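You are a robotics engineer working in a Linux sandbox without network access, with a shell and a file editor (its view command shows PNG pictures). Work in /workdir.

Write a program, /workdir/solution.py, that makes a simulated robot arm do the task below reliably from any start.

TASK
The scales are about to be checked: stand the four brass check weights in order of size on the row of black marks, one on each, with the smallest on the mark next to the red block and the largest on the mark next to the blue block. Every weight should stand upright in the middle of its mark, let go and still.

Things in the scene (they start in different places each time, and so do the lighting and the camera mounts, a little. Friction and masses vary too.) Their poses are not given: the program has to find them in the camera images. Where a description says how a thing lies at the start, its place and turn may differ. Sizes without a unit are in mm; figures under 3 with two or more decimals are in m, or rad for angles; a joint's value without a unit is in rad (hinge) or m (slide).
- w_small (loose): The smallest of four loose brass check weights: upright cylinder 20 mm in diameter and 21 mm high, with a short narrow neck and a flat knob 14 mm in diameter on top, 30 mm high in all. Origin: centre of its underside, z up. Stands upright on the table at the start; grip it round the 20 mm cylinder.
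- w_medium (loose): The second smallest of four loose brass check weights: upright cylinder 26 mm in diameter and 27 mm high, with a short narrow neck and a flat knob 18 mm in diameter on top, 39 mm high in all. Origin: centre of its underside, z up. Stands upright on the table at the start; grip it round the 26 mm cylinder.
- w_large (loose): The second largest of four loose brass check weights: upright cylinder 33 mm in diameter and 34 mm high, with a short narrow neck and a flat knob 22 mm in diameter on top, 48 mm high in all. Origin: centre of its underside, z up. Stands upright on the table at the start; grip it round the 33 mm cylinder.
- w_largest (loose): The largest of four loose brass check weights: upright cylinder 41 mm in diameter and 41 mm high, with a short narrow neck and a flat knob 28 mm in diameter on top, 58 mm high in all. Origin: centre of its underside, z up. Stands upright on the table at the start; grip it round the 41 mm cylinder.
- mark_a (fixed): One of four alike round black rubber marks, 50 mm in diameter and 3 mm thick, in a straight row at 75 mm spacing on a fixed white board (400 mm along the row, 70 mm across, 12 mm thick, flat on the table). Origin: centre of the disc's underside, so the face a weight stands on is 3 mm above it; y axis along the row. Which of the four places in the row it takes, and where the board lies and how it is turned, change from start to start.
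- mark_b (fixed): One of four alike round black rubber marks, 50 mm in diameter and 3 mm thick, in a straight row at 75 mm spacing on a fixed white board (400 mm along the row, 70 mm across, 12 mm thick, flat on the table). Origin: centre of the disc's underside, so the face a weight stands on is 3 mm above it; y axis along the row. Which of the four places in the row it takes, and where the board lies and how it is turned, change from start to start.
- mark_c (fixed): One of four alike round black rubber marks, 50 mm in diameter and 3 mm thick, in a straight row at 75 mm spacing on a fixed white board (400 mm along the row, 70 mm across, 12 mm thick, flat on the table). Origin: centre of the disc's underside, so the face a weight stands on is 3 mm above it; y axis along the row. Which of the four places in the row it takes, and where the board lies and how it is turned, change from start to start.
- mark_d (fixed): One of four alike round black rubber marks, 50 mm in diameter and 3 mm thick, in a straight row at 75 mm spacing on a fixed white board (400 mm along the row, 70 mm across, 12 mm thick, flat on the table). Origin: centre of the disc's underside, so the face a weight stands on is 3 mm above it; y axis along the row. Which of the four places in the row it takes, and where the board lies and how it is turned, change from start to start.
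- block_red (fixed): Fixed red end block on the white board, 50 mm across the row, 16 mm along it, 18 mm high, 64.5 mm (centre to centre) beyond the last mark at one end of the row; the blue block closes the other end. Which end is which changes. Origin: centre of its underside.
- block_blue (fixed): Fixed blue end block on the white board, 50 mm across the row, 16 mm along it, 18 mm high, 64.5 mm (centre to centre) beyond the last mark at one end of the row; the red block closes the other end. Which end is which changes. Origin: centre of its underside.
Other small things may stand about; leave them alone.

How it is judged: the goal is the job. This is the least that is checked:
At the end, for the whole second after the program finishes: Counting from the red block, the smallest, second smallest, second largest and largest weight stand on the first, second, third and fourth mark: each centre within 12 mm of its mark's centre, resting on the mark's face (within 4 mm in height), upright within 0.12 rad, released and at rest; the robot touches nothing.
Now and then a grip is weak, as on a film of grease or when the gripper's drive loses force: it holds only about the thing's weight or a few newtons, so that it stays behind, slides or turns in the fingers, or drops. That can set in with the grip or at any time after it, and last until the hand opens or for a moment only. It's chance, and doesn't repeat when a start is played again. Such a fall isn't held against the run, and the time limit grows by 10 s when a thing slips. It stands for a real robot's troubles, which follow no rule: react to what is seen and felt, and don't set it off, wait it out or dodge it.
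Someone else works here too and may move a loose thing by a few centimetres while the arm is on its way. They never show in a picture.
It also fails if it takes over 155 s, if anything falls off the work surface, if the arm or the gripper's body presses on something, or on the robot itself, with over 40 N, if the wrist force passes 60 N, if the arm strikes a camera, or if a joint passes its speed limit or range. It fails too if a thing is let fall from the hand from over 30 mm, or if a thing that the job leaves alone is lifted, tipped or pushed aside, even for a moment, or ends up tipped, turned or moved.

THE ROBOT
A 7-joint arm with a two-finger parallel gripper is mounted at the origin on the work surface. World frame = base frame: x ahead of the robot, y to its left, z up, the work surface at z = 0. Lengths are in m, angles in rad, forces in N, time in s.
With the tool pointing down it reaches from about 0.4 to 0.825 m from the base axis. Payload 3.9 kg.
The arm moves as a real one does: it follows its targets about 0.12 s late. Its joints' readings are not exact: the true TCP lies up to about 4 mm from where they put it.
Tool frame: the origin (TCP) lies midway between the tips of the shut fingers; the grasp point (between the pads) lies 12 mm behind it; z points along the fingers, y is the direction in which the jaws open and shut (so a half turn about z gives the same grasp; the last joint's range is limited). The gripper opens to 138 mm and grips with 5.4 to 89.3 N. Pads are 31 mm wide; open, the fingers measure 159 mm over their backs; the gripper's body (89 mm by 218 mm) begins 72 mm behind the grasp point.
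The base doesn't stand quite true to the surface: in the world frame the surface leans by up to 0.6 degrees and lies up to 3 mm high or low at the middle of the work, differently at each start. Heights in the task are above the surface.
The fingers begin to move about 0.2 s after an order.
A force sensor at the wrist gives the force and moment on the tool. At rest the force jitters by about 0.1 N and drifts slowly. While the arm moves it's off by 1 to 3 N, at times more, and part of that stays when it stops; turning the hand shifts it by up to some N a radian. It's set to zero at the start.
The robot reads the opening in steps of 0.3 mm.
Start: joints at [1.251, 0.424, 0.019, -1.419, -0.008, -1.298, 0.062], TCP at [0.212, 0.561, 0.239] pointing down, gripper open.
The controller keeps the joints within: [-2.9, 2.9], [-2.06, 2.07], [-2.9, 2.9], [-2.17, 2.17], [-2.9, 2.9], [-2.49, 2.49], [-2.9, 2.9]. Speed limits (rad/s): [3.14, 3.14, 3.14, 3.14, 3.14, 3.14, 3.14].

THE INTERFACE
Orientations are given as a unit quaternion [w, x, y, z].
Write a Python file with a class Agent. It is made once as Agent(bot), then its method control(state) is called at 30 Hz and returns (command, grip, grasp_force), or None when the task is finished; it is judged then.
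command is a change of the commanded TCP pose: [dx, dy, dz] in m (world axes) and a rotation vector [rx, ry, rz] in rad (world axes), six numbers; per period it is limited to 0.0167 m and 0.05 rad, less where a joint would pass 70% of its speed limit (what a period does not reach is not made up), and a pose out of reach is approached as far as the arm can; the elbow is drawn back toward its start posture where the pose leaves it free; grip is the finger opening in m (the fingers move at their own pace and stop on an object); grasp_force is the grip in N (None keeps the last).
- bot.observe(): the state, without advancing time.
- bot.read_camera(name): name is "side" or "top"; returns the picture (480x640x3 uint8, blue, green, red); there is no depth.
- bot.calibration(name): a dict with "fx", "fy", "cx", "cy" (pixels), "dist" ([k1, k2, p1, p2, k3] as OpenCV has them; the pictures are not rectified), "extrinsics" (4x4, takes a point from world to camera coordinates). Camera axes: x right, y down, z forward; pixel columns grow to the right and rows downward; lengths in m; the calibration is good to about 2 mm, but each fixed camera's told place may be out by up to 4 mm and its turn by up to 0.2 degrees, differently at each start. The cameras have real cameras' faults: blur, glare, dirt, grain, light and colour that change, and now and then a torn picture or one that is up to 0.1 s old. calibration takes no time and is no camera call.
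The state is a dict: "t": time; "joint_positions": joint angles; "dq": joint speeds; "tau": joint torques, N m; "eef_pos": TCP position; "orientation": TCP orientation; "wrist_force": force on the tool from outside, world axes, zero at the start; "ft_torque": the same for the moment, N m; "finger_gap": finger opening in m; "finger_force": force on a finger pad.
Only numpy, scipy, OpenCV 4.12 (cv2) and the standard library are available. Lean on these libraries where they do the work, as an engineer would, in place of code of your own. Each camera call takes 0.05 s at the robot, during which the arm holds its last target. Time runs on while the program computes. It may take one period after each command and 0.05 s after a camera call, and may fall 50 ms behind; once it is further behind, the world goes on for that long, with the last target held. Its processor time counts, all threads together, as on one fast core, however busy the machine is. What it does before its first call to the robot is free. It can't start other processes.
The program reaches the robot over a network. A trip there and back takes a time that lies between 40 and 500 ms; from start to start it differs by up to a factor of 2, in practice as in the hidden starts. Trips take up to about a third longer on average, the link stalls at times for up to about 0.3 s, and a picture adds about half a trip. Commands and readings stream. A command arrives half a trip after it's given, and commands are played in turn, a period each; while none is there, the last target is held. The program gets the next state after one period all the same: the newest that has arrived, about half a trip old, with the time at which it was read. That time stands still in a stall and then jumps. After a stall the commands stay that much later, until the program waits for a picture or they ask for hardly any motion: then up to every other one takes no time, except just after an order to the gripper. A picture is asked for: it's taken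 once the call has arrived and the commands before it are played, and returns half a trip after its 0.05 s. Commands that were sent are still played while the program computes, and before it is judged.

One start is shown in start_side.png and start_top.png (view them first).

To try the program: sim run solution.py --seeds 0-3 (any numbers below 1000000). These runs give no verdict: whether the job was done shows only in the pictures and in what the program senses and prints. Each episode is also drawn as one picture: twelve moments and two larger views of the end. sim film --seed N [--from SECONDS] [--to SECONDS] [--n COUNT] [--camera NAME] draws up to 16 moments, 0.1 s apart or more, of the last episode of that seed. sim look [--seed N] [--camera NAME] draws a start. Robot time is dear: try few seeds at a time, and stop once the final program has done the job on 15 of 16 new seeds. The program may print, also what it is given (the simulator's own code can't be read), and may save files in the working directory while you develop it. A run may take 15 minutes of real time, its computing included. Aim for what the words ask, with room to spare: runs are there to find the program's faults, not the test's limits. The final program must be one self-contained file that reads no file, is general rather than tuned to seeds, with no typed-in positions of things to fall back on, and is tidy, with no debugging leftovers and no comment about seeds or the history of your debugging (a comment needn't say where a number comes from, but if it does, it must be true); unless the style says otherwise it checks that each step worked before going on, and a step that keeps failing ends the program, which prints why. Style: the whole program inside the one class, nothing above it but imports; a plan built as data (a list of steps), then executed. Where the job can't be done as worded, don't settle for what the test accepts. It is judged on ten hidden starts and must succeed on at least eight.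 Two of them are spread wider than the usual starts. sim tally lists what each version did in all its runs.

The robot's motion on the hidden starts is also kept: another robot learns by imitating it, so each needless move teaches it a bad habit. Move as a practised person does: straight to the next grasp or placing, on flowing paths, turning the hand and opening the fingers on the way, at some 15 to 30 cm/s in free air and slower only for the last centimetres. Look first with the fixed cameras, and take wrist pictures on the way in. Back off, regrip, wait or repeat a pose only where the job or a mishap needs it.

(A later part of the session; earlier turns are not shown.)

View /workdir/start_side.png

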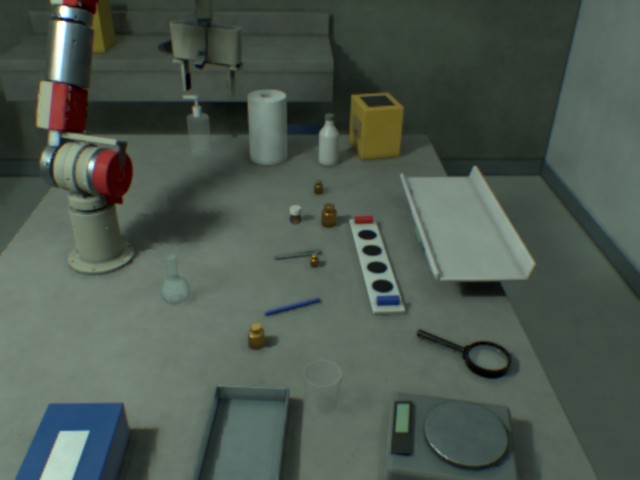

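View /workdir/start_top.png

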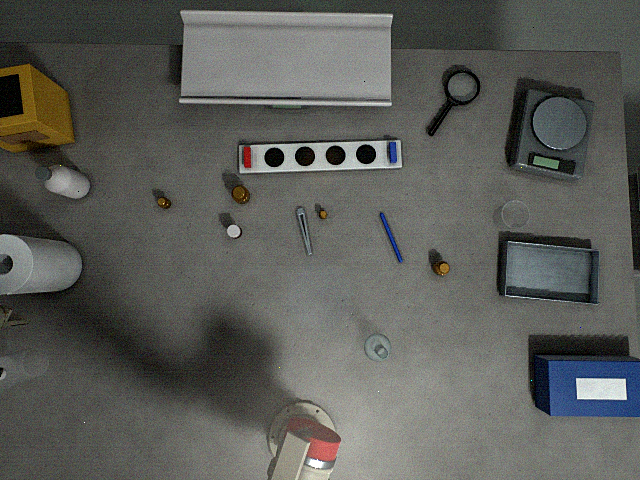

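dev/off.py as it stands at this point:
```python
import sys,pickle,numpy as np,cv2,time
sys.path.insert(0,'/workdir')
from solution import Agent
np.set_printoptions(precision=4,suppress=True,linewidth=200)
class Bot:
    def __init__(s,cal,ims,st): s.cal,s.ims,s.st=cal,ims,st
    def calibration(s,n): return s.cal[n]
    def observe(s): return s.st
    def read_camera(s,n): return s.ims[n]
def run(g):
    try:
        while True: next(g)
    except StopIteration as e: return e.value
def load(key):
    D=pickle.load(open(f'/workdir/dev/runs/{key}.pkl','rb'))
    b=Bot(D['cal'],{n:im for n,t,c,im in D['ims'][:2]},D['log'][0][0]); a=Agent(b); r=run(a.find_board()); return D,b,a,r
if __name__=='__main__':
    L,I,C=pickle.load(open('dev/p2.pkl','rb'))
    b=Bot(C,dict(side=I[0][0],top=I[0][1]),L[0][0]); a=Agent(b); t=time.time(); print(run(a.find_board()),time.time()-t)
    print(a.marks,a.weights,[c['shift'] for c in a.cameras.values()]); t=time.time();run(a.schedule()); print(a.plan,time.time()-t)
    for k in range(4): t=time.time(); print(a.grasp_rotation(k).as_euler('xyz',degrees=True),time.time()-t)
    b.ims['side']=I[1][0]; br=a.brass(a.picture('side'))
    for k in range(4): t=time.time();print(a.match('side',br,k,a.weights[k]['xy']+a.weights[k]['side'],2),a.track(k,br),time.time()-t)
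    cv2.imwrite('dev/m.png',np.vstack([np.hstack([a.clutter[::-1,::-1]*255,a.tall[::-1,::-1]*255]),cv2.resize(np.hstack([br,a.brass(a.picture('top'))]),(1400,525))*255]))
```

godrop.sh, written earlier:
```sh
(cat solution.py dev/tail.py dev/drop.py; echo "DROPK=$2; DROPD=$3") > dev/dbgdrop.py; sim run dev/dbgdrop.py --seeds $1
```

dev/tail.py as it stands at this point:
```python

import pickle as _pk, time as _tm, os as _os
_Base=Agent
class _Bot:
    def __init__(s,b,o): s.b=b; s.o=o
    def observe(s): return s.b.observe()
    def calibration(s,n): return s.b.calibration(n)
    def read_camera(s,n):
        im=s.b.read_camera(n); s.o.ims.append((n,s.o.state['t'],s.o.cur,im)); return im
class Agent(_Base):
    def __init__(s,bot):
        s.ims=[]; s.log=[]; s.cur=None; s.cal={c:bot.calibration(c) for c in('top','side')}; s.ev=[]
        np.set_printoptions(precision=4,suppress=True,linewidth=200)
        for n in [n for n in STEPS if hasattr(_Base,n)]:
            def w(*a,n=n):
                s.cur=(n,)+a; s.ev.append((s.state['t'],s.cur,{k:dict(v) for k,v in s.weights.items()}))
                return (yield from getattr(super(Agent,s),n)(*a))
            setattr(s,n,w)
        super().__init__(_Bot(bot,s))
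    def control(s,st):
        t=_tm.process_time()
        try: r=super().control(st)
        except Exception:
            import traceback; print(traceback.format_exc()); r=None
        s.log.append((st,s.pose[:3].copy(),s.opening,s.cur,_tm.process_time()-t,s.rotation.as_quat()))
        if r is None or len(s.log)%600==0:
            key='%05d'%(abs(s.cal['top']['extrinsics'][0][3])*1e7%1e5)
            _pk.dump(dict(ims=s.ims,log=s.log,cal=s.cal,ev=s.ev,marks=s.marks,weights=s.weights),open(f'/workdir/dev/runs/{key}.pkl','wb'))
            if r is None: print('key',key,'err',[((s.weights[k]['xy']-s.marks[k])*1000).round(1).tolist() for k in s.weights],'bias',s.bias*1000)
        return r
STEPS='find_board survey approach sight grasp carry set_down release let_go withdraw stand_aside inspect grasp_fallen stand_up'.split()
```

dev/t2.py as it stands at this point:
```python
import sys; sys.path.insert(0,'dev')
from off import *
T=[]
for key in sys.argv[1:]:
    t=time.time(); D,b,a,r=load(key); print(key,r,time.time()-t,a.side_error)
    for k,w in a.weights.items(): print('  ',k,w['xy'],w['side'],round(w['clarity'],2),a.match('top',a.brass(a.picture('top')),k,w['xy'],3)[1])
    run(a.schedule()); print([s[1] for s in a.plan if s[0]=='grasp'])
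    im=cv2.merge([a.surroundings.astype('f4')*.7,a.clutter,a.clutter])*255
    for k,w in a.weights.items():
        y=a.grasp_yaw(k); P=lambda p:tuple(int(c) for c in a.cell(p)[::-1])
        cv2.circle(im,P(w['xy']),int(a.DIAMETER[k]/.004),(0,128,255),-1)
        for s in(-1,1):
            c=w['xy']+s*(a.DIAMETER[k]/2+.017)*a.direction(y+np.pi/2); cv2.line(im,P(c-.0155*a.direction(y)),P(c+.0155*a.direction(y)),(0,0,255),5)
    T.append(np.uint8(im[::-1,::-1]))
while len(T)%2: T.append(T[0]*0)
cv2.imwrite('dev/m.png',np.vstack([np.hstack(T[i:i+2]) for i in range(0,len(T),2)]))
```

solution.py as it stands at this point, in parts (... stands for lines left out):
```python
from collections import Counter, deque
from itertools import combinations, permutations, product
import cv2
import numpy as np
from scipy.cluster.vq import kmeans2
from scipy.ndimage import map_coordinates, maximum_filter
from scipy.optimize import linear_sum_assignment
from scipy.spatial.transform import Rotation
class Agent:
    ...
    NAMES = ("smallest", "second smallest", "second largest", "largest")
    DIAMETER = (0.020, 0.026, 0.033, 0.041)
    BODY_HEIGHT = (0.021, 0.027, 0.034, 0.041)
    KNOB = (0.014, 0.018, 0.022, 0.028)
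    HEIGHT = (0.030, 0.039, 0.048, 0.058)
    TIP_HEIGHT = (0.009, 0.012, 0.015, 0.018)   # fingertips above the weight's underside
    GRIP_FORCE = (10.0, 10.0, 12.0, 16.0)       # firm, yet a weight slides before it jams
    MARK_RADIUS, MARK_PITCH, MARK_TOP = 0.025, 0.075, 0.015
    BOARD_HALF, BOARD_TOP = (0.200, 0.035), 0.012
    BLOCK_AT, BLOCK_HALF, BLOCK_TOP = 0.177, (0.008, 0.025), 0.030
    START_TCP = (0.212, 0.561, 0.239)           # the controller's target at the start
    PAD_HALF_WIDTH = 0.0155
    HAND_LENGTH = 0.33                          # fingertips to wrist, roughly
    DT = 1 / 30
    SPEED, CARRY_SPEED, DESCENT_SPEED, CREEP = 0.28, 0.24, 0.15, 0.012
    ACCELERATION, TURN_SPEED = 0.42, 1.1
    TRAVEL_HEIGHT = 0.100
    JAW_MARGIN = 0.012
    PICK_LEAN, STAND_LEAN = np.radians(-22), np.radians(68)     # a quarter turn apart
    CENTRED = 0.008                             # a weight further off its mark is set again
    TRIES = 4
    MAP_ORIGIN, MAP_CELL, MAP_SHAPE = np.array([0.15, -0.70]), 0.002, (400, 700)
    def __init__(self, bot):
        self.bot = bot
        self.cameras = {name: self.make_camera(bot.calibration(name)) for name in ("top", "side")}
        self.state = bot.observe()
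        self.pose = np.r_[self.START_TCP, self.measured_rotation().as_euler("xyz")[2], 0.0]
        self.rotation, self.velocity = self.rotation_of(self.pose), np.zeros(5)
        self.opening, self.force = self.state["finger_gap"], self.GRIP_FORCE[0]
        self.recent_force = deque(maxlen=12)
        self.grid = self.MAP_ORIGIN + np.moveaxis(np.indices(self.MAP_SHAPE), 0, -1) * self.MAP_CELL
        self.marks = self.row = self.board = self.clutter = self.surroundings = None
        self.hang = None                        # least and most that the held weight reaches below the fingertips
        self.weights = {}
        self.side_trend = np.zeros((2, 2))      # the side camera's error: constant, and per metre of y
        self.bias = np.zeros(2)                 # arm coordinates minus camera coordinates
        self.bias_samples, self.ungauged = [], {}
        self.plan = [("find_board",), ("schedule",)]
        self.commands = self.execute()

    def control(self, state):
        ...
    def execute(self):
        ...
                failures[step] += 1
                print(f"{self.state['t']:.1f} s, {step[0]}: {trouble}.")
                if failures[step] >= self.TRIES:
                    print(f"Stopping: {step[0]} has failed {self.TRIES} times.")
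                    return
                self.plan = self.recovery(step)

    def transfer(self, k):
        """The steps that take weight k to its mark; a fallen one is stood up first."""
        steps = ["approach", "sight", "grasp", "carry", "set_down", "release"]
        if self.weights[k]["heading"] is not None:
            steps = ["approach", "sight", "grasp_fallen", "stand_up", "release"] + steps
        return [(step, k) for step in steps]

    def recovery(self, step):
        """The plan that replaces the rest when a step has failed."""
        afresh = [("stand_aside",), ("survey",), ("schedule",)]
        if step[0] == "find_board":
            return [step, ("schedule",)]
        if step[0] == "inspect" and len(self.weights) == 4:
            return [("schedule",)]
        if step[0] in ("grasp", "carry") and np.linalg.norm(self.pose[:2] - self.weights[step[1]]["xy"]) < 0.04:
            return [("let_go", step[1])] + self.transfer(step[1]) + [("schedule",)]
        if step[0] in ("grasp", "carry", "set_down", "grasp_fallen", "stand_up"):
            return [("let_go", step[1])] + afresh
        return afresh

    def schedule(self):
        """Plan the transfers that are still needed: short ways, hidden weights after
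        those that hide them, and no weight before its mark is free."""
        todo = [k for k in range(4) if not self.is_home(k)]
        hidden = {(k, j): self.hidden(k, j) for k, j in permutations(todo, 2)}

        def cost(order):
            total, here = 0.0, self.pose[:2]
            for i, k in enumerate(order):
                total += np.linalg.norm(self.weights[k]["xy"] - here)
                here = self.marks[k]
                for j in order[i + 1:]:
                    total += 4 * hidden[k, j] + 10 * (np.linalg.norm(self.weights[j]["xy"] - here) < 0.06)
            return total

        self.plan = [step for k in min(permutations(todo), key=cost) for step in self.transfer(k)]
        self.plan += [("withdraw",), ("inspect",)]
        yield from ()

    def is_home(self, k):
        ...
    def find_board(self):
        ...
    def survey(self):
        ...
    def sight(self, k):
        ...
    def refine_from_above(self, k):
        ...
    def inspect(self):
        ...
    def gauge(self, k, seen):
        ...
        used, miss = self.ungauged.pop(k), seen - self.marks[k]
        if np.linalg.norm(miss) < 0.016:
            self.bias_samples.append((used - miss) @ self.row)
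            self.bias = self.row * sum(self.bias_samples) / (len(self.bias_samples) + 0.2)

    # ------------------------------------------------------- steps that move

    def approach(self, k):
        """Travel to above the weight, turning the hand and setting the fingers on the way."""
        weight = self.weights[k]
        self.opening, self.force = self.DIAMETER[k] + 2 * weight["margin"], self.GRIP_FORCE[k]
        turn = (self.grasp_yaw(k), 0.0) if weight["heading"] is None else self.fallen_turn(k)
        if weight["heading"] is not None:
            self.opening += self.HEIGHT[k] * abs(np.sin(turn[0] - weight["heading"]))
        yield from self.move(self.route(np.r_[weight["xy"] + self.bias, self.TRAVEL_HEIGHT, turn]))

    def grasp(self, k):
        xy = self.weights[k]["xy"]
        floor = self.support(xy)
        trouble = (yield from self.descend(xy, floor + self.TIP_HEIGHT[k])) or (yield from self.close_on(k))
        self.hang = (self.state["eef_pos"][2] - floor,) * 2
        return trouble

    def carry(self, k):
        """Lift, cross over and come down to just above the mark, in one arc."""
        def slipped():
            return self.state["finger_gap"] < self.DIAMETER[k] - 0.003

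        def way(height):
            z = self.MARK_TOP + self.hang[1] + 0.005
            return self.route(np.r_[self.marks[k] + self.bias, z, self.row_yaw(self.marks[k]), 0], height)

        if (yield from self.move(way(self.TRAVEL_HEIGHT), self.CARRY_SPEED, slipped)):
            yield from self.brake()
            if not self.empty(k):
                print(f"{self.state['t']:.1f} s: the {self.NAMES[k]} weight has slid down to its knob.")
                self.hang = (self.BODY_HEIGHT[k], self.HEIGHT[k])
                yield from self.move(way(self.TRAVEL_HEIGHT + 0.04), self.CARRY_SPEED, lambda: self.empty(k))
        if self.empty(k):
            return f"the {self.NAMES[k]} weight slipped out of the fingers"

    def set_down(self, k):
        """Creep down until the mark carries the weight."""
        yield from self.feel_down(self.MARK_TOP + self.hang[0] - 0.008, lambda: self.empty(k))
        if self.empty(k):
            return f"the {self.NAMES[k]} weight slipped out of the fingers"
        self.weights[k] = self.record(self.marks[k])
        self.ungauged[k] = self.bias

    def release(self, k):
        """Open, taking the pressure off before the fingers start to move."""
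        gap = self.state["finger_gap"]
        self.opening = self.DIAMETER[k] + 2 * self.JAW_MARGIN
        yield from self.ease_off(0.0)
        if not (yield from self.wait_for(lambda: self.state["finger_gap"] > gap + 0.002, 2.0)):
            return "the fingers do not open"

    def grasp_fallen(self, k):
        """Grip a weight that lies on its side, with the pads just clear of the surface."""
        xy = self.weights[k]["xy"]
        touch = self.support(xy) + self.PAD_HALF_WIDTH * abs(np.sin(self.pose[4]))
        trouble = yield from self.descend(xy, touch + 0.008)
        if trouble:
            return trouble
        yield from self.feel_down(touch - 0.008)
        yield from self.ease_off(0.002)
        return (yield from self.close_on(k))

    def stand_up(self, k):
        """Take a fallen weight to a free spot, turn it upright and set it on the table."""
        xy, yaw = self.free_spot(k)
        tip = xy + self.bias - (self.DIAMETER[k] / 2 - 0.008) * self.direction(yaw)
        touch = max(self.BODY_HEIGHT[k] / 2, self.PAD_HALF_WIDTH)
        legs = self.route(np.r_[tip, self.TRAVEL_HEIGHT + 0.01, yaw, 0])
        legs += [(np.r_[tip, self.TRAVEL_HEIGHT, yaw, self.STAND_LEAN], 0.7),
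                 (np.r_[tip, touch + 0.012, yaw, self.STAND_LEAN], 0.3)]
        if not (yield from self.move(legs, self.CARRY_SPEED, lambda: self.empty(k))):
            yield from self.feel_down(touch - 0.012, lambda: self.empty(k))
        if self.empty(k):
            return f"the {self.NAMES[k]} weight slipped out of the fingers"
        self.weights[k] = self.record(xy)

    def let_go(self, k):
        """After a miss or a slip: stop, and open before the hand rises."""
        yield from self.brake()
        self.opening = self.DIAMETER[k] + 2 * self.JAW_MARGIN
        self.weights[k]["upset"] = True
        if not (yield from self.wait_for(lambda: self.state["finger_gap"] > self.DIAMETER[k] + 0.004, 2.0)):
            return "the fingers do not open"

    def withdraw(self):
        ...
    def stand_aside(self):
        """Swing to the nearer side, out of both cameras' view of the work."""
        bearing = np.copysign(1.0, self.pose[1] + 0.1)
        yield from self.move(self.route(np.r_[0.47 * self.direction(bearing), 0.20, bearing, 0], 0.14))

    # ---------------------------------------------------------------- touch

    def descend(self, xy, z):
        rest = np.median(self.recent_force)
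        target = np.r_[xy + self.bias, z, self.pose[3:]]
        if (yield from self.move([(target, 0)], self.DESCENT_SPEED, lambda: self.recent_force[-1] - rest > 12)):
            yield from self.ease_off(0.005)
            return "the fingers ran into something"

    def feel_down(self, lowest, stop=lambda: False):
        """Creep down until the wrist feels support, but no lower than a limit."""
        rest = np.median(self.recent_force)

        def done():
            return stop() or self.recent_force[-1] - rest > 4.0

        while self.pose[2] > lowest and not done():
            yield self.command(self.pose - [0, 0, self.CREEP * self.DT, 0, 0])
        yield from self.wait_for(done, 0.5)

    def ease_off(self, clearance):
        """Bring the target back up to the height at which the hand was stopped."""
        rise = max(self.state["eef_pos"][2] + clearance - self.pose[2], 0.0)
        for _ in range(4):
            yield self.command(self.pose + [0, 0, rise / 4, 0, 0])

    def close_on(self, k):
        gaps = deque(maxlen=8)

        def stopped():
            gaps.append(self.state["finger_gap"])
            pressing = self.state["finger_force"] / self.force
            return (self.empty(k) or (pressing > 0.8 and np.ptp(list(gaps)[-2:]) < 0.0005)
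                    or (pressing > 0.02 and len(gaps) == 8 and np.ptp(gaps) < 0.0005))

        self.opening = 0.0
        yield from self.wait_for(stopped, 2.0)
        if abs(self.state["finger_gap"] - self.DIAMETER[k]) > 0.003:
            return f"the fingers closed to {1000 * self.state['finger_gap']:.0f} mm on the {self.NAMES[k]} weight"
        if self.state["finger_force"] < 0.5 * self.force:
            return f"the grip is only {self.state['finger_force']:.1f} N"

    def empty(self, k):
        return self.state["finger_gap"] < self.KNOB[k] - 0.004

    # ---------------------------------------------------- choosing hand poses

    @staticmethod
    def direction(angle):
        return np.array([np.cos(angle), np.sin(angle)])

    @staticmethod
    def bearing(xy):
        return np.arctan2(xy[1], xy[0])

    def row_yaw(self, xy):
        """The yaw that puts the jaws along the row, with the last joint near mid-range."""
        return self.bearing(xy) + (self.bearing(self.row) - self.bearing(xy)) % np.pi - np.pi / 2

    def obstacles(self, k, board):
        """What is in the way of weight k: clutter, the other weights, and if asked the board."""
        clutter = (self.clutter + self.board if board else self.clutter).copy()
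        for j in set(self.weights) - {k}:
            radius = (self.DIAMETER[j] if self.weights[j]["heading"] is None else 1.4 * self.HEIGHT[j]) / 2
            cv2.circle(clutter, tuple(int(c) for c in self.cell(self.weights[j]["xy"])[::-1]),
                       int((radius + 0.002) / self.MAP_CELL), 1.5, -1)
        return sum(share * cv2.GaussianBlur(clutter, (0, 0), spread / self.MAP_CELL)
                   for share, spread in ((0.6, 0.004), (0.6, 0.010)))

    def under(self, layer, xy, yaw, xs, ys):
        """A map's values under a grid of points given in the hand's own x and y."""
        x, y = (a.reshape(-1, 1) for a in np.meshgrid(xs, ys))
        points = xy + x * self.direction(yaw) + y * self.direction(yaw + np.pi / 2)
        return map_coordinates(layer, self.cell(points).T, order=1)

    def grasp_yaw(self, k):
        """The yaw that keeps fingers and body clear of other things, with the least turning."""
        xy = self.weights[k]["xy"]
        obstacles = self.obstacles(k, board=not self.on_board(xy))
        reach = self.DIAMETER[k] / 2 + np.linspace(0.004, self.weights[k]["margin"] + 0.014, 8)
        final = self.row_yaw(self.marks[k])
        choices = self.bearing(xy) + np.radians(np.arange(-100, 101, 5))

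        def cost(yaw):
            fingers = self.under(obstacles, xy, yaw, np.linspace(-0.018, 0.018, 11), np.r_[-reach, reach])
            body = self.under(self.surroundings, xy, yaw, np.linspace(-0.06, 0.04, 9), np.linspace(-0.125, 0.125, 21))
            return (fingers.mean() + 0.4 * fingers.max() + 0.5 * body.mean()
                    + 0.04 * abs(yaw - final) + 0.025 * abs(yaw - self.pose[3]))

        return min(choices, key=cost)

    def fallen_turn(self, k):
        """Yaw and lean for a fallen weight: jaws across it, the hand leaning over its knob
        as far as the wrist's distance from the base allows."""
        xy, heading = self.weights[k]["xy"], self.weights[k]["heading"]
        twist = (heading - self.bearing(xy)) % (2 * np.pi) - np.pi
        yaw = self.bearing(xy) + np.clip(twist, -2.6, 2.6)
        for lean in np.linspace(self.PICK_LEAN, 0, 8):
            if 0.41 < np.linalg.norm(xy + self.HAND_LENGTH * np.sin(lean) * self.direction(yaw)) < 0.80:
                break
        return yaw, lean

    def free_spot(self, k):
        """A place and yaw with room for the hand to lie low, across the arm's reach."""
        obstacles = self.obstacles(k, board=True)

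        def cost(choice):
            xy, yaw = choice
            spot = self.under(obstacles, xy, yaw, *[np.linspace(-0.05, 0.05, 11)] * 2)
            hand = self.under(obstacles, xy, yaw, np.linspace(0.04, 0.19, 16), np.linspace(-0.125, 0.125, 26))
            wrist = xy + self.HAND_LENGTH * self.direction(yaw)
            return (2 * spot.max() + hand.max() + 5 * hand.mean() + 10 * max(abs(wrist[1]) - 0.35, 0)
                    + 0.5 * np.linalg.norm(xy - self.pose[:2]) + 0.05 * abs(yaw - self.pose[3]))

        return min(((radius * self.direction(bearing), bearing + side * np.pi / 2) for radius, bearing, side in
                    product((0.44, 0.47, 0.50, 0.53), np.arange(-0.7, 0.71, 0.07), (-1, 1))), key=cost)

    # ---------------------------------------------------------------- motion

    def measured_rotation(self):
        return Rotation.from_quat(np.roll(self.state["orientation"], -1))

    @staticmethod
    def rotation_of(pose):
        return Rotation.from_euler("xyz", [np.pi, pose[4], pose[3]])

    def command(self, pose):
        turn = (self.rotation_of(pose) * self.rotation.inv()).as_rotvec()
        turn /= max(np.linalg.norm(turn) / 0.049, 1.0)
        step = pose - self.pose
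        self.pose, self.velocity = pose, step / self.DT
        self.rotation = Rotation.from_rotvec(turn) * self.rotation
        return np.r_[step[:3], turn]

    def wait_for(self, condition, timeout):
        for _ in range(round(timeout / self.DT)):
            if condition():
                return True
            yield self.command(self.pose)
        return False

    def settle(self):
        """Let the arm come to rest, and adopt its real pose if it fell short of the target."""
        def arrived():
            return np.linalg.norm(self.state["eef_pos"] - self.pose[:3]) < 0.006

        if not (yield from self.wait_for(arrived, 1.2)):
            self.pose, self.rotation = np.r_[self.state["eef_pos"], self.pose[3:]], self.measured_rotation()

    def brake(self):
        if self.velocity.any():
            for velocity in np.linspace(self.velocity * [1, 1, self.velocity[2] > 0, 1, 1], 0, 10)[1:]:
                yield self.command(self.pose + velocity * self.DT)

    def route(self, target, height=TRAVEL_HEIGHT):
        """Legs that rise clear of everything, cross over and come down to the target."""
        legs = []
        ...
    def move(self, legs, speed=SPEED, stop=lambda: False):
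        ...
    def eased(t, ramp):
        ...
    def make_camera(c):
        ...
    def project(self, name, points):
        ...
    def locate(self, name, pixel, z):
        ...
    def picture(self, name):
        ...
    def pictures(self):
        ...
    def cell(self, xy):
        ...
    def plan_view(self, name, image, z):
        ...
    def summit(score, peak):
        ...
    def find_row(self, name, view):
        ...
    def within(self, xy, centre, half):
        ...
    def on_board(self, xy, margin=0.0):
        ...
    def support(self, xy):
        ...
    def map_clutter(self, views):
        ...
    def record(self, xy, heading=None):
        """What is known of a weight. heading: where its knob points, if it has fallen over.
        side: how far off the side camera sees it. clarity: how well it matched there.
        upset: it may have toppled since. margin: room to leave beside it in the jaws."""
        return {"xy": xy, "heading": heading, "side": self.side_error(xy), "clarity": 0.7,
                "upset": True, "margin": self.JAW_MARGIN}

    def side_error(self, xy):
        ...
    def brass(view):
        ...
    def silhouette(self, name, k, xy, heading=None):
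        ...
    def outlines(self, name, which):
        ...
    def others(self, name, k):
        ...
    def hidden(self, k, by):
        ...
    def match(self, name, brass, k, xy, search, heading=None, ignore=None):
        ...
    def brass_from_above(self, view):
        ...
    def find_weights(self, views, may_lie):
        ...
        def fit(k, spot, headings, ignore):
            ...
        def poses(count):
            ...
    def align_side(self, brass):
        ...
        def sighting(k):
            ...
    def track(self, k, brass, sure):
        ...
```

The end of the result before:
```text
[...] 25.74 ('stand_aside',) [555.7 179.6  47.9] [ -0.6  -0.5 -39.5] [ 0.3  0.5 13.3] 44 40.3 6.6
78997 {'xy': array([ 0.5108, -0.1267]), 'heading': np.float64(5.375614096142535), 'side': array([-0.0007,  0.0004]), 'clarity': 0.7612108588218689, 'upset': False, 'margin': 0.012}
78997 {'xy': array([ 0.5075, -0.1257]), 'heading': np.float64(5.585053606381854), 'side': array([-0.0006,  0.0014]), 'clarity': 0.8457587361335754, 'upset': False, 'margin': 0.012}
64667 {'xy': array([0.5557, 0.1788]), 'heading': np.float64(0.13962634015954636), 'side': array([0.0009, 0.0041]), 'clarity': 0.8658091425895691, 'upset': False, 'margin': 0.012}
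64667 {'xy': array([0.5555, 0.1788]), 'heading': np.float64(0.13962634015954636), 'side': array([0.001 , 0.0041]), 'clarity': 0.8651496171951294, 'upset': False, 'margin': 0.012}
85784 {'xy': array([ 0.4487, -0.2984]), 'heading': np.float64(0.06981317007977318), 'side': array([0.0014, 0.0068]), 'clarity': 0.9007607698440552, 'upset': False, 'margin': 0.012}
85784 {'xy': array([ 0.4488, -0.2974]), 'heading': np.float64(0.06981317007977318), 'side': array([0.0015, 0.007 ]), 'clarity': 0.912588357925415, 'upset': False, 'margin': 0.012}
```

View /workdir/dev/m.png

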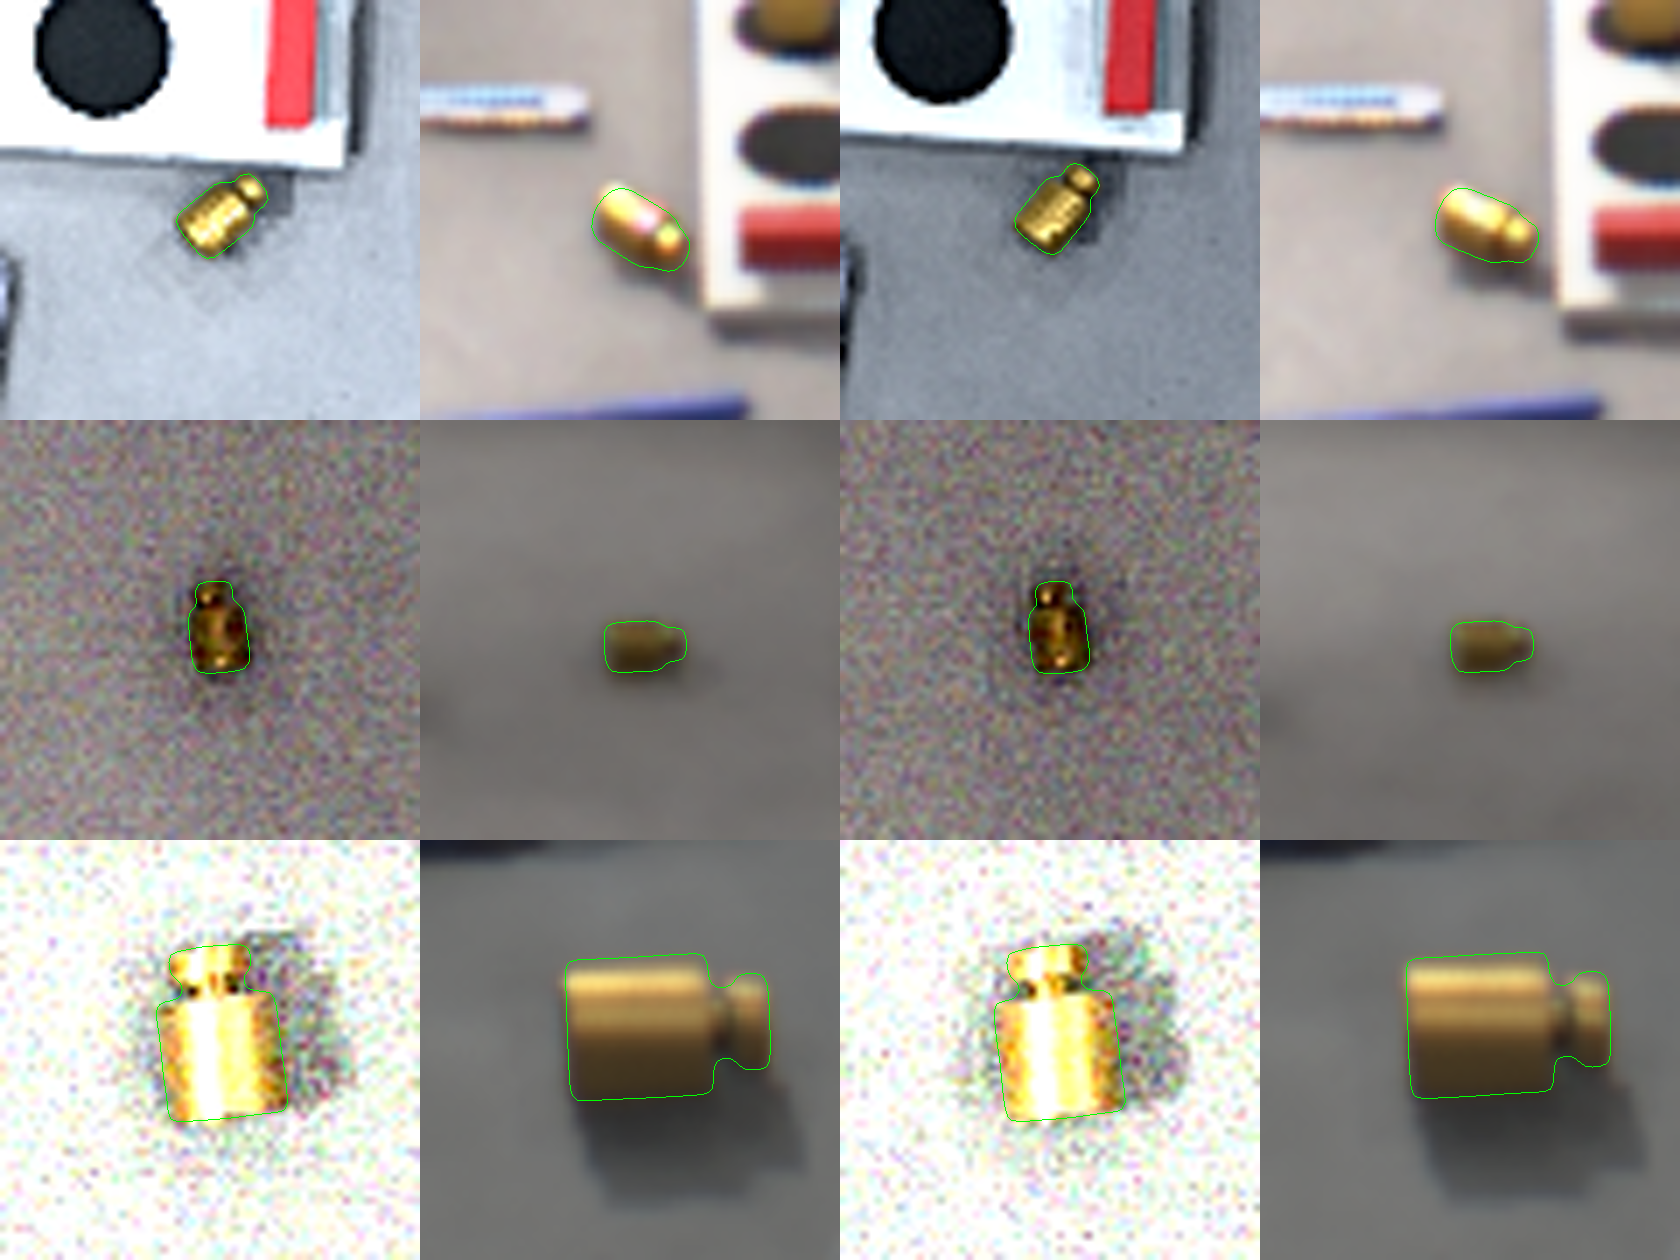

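```bash
cd /workdir; python3 - <<'E'
s=open('solution.py').read()
def rep(a,b):
    global s
    assert s.count(a)==1,(s.count(a),a); s=s.replace(a,b)
def between(a,b,new):
    global s
    i=s.index(a); j=s.index(b,i); s=s[:i]+new+s[j:]
between("    def transfer(self","    def schedule(",'''    def transfer(self, k):
        """The steps that take weight k to its mark. A fallen one is stood up first,
        and before that moved to open ground if it lies in a cramped place."""
        weight, fetch = self.weights[k], ["approach", "sight", "grasp"]
        steps = fetch + ["carry", "set_down", "release"]
        if weight["heading"] is not None:
            steps = fetch + ["stand_up", "release"] + steps
            weight["cramped"] = self.is_cramped(k)
            if weight["cramped"]:
                steps = fetch + ["lay_clear", "release"] + steps
        return [(step, k) for step in steps]

    def recovery(self, step):
        """The plan that replaces the rest when a step has failed."""
        afresh = [("stand_aside",), ("survey",), ("schedule",)]
        if step[0] == "find_board":
            return [step, ("schedule",)]
        if step[0] == "inspect" and self.weights:
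            return [("schedule",)]
        if step[0] not in ("grasp", "carry", "set_down", "stand_up", "lay_clear"):
            return afresh
        k = step[1]
        if self.weights[k]["heading"] is None and np.linalg.norm(self.pose[:2] - self.weights[k]["xy"]) < 0.03:
            return [("let_go", k)] + self.transfer(k) + [("schedule",)]
        return [("let_go", k)] + afresh

''')
between("    def approach(self","    def carry(",'''    def approach(self, k):
        """Travel to above the weight, turning the hand and setting the fingers on the way."""
        weight = self.weights[k]
        choose = (self.upright_grip if weight["heading"] is None else
                  self.cramped_grip if weight["cramped"] else self.leaning_grip)
        self.grip = grip = choose(k)
        self.opening, self.force = grip["opening"], self.GRIP_FORCE[k]
        xy = weight["xy"] + grip["offset"] + self.bias
        yield from self.move(self.route(np.r_[xy, self.TRAVEL_HEIGHT, grip["yaw"], grip["lean"]]))

    def grasp(self, k):
        """Come down and close. Where the fingers may meet a surface, the last of the way is felt."""
        weight = self.weights[k]
        floor = self.support(weight["xy"])
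        corner = self.PAD_HALF_WIDTH * abs(np.sin(self.grip["lean"]))
        lowest = floor + (self.TIP_HEIGHT[k] if weight["heading"] is None else corner - 0.008)
        clear = max(floor, *map(self.support, self.fingerprint(weight["xy"], self.grip))) + corner + 0.008
        target = np.r_[weight["xy"] + self.grip["offset"] + self.bias, max(lowest, clear), self.pose[3:]]
        rest = np.median(self.recent_force)
        if (yield from self.move([(target, 0)], self.DESCENT_SPEED, lambda: self.recent_force[-1] - rest > 12)):
            yield from self.ease_off(0.005)
            return "the fingers ran into something"
        if lowest < clear and (yield from self.feel_down(lowest)):
            yield from self.ease_off(0.002)
        trouble = yield from self.close_fingers(k)
        self.hang = (self.state["eef_pos"][2] - floor,) * 2
        return trouble

''')
between("    def release(self","    def stand_up(",'''    def release(self, k):
        """Open, taking the pressure off before the fingers start to move."""
        gap = self.state["finger_gap"]
        self.opening = self.grip["width"] + 2 * self.JAW_MARGIN
        yield from self.ease_off(0.0)
        if not (yield from self.wait_for(lambda: self.state["finger_gap"] > gap + 0.002, 2.0)):
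            return f"the fingers do not let go of the {self.NAMES[k]} weight"

    def lay_clear(self, k):
        """Lay a fallen weight down on a free spot, across the arm's reach."""
        xy, across = self.free_spot(k)
        bearing, twist = self.bearing(xy), self.pose[3] - self.weights[k]["heading"]
        yaw = bearing + self.wrap(across + twist - bearing, np.pi)
        offset = Rotation.from_euler("z", yaw - self.pose[3]).apply([*self.grip["offset"], 0])[:2]
        legs = self.route(np.r_[xy + offset + self.bias, self.hang[1] + 0.008, yaw, 0])
        trouble = yield from self.put_down(k, legs, -0.006)
        if not trouble:
            self.weights[k] = self.record(xy, yaw - twist)
        return trouble

''')
between("        if not (yield from self.move(legs, self.CARRY_SPEED","    def let_go",'''        trouble = yield from self.put_down(k, legs, touch - 0.012)
        if not trouble:
            self.weights[k] = self.record(xy)
        return trouble

''')
between("    def set_down(self","    def release",'''    def set_down(self, k):
        """Creep down until the mark carries the weight."""
        trouble = yield from self.put_down(k, [], self.MARK_TOP + self.hang[0] - 0.008)
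        if not trouble:
            self.weights[k], self.ungauged[k] = self.record(self.marks[k]), self.bias
        return trouble

''')
rep('''        self.opening = self.DIAMETER[k] + 2 * self.JAW_MARGIN
        self.weights[k]["upset"] = True
        if not (yield from self.wait_for(lambda: self.state["finger_gap"] > self.DIAMETER[k] + 0.004, 2.0)):
            return "the fingers do not open"
''','''        self.opening, self.weights[k]["upset"] = self.grip["opening"], True
        if not (yield from self.wait_for(lambda: self.state["finger_gap"] > self.opening - 0.012, 2.0)):
            return "the fingers do not open"
''')
between("    def descend(self","    def feel_down",'''    def put_down(self, k, legs, lowest):
        if not (yield from self.move(legs, self.CARRY_SPEED, lambda: self.empty(k))):
            yield from self.feel_down(lowest, lambda: self.empty(k))
        if self.empty(k):
            return f"the {self.NAMES[k]} weight slipped out of the fingers"

''')
rep('''        yield from self.wait_for(done, 0.5)''','''        return (yield from self.wait_for(done, 0.5))''')
rep('"""Creep down until the wrist feels support, but no lower than a limit."""','"""Creep down, no lower than a limit; True if the wrist felt support."""')
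between("    def close_on(","    def empty(",'''    def close_fingers(self, k):
        wide, gaps = self.opening, deque(maxlen=8)

        def stopped():
            gaps.append(self.state["finger_gap"])
            pressing = self.state["finger_force"] / self.force
            steady = np.ptp(list(gaps)[-2:] if pressing > 0.8 else gaps) < 0.0005
            return self.empty(k) or (gaps[-1] < wide - 0.004 and steady and pressing > 0.02)

        self.opening = 0.0
        yield from self.wait_for(stopped, 2.0)
        if abs(self.state["finger_gap"] - self.grip["width"]) > 0.003:
            return f"the fingers closed to {1000 * self.state['finger_gap']:.0f} mm on the {self.NAMES[k]} weight"
        if self.state["finger_force"] < 0.5 * self.force:
            return f"the grip is only {self.state['finger_force']:.1f} N"

''')
between("    def row_yaw(","    # ---------------------------------------------------------------- motion",'''    @staticmethod
    def wrap(angle, period):
        return (angle + period / 2) % period - period / 2

    def row_yaw(self, xy):
        """The yaw that puts the jaws along the row, with the last joint near mid-range."""
        return self.bearing(xy) + self.wrap(self.bearing(self.row) + np.pi / 2 - self.bearing(xy), np.pi)

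    def obstacles(self, k, board):
        """A blurred map of what is in weight k's way: clutter, the other weights and, if asked, the board."""
        layer = self.clutter + self.board * board
        for j in set(self.weights) - {k}:
            radius = (self.DIAMETER[j] if self.weights[j]["heading"] is None else 1.4 * self.HEIGHT[j]) / 2
            cv2.circle(layer, tuple(int(c) for c in self.cell(self.weights[j]["xy"])[::-1]),
                       int((radius + 0.002) / self.MAP_CELL), 1.5, -1)
        return sum(0.6 * cv2.GaussianBlur(layer, (0, 0), spread / self.MAP_CELL) for spread in (0.004, 0.010))

    def patch(self, xy, yaw, xs, ys):
        """A grid of places, given in the hand's own x and y."""
        x, y = (a.reshape(-1, 1) for a in np.meshgrid(xs, ys))
        return xy + x * self.direction(yaw) + y * self.direction(yaw + np.pi / 2)

    def sample(self, layer, places):
        return map_coordinates(layer, self.cell(places).T, order=1)

    def fingerprint(self, xy, grip):
        """The ground that the fingers cover as they close, with a little to spare."""
        reach = np.linspace(grip["width"] / 2 + 0.004, grip["opening"] / 2 + 0.014, 6)
        return self.patch(xy + grip["offset"], grip["yaw"], np.linspace(-0.018, 0.018, 7), np.r_[-reach, reach])

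    def safest(self, k, grips, final_yaw):
        """The grip that keeps fingers and body clear of other things, with the least turning."""
        xy = self.weights[k]["xy"]
        obstacles = self.obstacles(k, board=not self.on_board(xy))

        def cost(grip):
            yaw = grip["yaw"]
            fingers = self.sample(obstacles, self.fingerprint(xy, grip))
            body = self.patch(xy, yaw, np.linspace(-0.06, 0.04, 9), np.linspace(-0.125, 0.125, 21))
            return (fingers.mean() + 0.4 * fingers.max() + 0.5 * self.sample(self.surroundings, body).mean()
                    + 0.04 * abs(yaw - final_yaw) + 0.025 * abs(yaw - self.pose[3]) + 3 * np.linalg.norm(grip["offset"]))

        return min(grips, key=cost)

    @staticmethod
    def make_grip(width, margin, yaw, lean=0.0, offset=(0.0, 0.0)):
        return {"width": width, "opening": width + 2 * margin, "yaw": yaw, "lean": lean, "offset": np.array(offset)}

    def upright_grip(self, k):
        weight, final = self.weights[k], self.row_yaw(self.marks[k])
        if self.on_board(weight["xy"]):
            yaws = final + np.radians(np.arange(-40, 41, 5))
        else:
            yaws = self.bearing(weight["xy"]) + np.radians(np.arange(-100, 101, 5))
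        return self.safest(k, [self.make_grip(self.DIAMETER[k], weight["margin"], yaw) for yaw in yaws], final)

    def leaning_grip(self, k):
        """Jaws across a fallen weight, the hand leaning over its knob. Where the last joint
        cannot turn far enough, the jaws open wider and square the weight up as they close."""
        xy, heading = self.weights[k]["xy"], self.weights[k]["heading"]
        twist = self.wrap(heading + np.pi - self.bearing(xy), 2 * np.pi)
        allowed = np.clip(twist, -self.MAX_TWIST, self.MAX_TWIST)
        margin = self.JAW_MARGIN + self.HEIGHT[k] / 3 * abs(np.sin(twist - allowed))
        return self.make_grip(self.DIAMETER[k], margin, self.bearing(xy) + allowed, self.PICK_LEAN)

    def cramped_grip(self, k):
        """Any grip from straight above on a fallen weight: across it or end to end, off centre if need be."""
        xy, heading = self.weights[k]["xy"], self.weights[k]["heading"]
        middle = (self.HEIGHT[k] - self.BODY_HEIGHT[k]) / 2 * self.direction(heading)
        grips = []
        for turn, width, centre in ((0, self.DIAMETER[k], 0), (np.pi / 2, self.HEIGHT[k], middle)):
            yaw = self.bearing(xy) + self.wrap(heading + turn - self.bearing(xy), np.pi)
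            grips += [self.make_grip(width, 0.009, yaw, 0.0, centre + shift * self.direction(yaw))
                      for shift in np.linspace(-0.014, 0.014, 9)]
        return self.safest(k, grips, self.bearing(xy))

    def is_cramped(self, k):
        """Whether the leaning grip on a fallen weight is blocked or out of the wrist's reach."""
        xy, grip = self.weights[k]["xy"], self.leaning_grip(k)
        back = -self.direction(grip["yaw"])
        wrist = np.linalg.norm(xy + self.HAND_LENGTH * abs(np.sin(grip["lean"])) * back)
        neighbour = min(np.linalg.norm(self.weights[j]["xy"] - xy - 0.07 * back) for j in range(4) if j != k)
        fingers = self.sample(self.obstacles(k, board=True), self.fingerprint(xy, grip))
        return not 0.41 < wrist < 0.76 or neighbour < 0.07 or fingers.max() > 0.55

    def free_spot(self, k):
        """A place and yaw with room for the hand to lie low, across the arm's reach."""
        obstacles = self.obstacles(k, board=True)

        def cost(choice):
            xy, yaw = choice
            spot = self.sample(obstacles, self.patch(xy, yaw, *[np.linspace(-0.05, 0.05, 11)] * 2))
            hand = self.sample(obstacles, self.patch(xy, yaw, np.linspace(0.04, 0.19, 16), np.linspace(-0.125, 0.125, 26)))
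            wrist = xy + self.HAND_LENGTH * self.direction(yaw)
            return (2 * spot.max() + hand.max() + 5 * hand.mean() + 10 * max(abs(wrist[1]) - 0.35, 0)
                    + 0.5 * np.linalg.norm(xy - self.pose[:2]) + 0.05 * abs(yaw - self.pose[3]))

        return min(((radius * self.direction(bearing), bearing + side * np.pi / 2) for radius, bearing, side in
                    product((0.44, 0.47, 0.50, 0.53), np.arange(-0.7, 0.71, 0.07), (-1, 1))), key=cost)

''')
rep('''    CENTRED =''','''    MAX_TWIST = 2.7                             # of the hand against the arm's bearing
    CENTRED =''')
rep('''        self.hang = None ''','''        self.grip = None                        # how the hand takes the present weight
        self.hang = None ''')
rep('"upset": True, "margin": self.JAW_MARGIN}','"upset": True, "margin": self.JAW_MARGIN, "cramped": False}')
rep('''margin: room to leave beside it in the jaws."""''','''margin: room to leave beside it in the jaws.
        cramped: it lies where the leaning hand cannot take it."""''')
open('solution.py','w').write(s)
E
sed -i 's/grasp_fallen stand_up/lay_clear stand_up/' dev/tail.py
sed -i 's/y=a.grasp_yaw(k)/y=a.upright_grip(k)["yaw"]/' dev/t2.py
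python3 - <<'E'
import sys; sys.path.insert(0,'dev')
from off import *
from scipy.spatial.transform import Rotation as R
for key in ('64667','85784'):
    D,b,a,r=load(key); l=[l for l in D['log'] if l[3][0]=='grasp_fallen'][20]; print(l[0]['joint_positions'],R.from_quat(l[5]).as_euler('xyz'),np.arctan2(l[1][1],l[1][0]))
D,b,a,r=load('56312')
def tri(pt,ps):
    return min(((np.linalg.norm(a.locate('top',pt,z)-a.locate('side',ps,z)),z,a.locate('top',pt,z)) for z in np.arange(0,.3,.002)),key=lambda x:x[0])
print('tray',tri((388,102),(434,283)),tri((175,102),(402,171)))
cv2.imwrite('dev/m.png',cv2.resize(np.hstack([b.ims['top'],b.ims['side']]),None,fx=1.5,fy=1.5))
E
bash dev/godrop.sh 5-6 "[0]" 0.01;  bash dev/godrop.sh 9 "[3]" 0.02
```

View /workdir/dev/m.png

```text
[ 0.1224  0.7339  0.2457 -1.361   0.0403 -1.3846 -2.5831] [ 3.1416 -0.384   2.9113] 0.31265092891268015
[-0.2443  0.7443 -0.2769 -1.4852 -0.0109 -1.2574  2.6063] [ 3.1416 -0.384  -3.0718] -0.5858751980938577
tray (np.float64(0.01881695790757591), np.float64(0.044), array([ 0.7835, -0.2019])) (np.float64(0.001322341153046582), np.float64(0.08600000000000001), array([0.7718, 0.2959]))
seed 5: ran (79.19 s, 1.89 s of it while the program computed)
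  peaks (forces smoothed over 0.04 s; joint_speed as a share of its limit): {'wrist_N': 47.57, 'joint_speed': 0.65}
  printed:
    23.8 s, carry: the smallest weight slipped out of the fingers.
    54.2 s, sight: the smallest weight is not to be seen as expected.
    Done. Seen off centre, smallest first (mm): 1.8, 0.2, 3.6, 1.1
    key 78997 err [[1.8, -0.0], [-0.2, 0.2], [3.6, 0.2], [0.5, -0.9]] bias [0.0152 0.1862]
seed 6: ran (58.91 s, 2.82 s of it while the program computed)
  peaks (forces smoothed over 0.04 s; joint_speed as a share of its limit): {'wrist_N': 17.13, 'joint_speed': 0.61}
  printed:
    15.3 s, carry: the smallest weight slipped out of the fingers.
    25.8 s, grasp: the fingers closed to 25 mm on the smallest weight.
    36.2 s, grasp: the fingers closed to 24 mm on the smallest weight.
    46.8 s, grasp: the fingers closed to 24 mm on the smallest weight.
    57.4 s, grasp: the fingers closed to 24 mm on the smallest weight.
    Stopping: grasp has failed 4 times.
    key 64667 err [[-126.0, 70.3], [2.3, -0.9], [-238.9, 59.1], [-184.4, -210.6]] bias [0.0358 0.8476]
seed 5 drawn, picture: /workdir/pics/film_14_5.png
seed 6 drawn, picture: /workdir/pics/film_14_6.png
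2 run
seed 9: ran (71.91 s, 2.45 s of it while the program computed)
  peaks (forces smoothed over 0.04 s; joint_speed as a share of its limit): {'wrist_N': 19.29, 'joint_speed': 0.59}; upsets: ['w_small was moved 22 mm at 2.7 s']
  printed:
    3.3 s: the smallest weight has moved by 24 mm.
    17.3 s, carry: the largest weight slipped out of the fingers.
    53.9 s, carry: the second smallest weight slipped out of the fingers.
    54.6 s, sight: the second smallest weight is not to be seen as expected.
    Done. Seen off centre, smallest first (mm): 1.3, 1.6, 3.8, 2.8
    key 85784 err [[1.3, -0.0], [-1.5, 0.2], [-2.2, 3.1], [-2.8, -0.4]] bias [ 0.0846 -0.8507]
seed 9 drawn, picture: /workdir/pics/film_15_9.png
1 run
```

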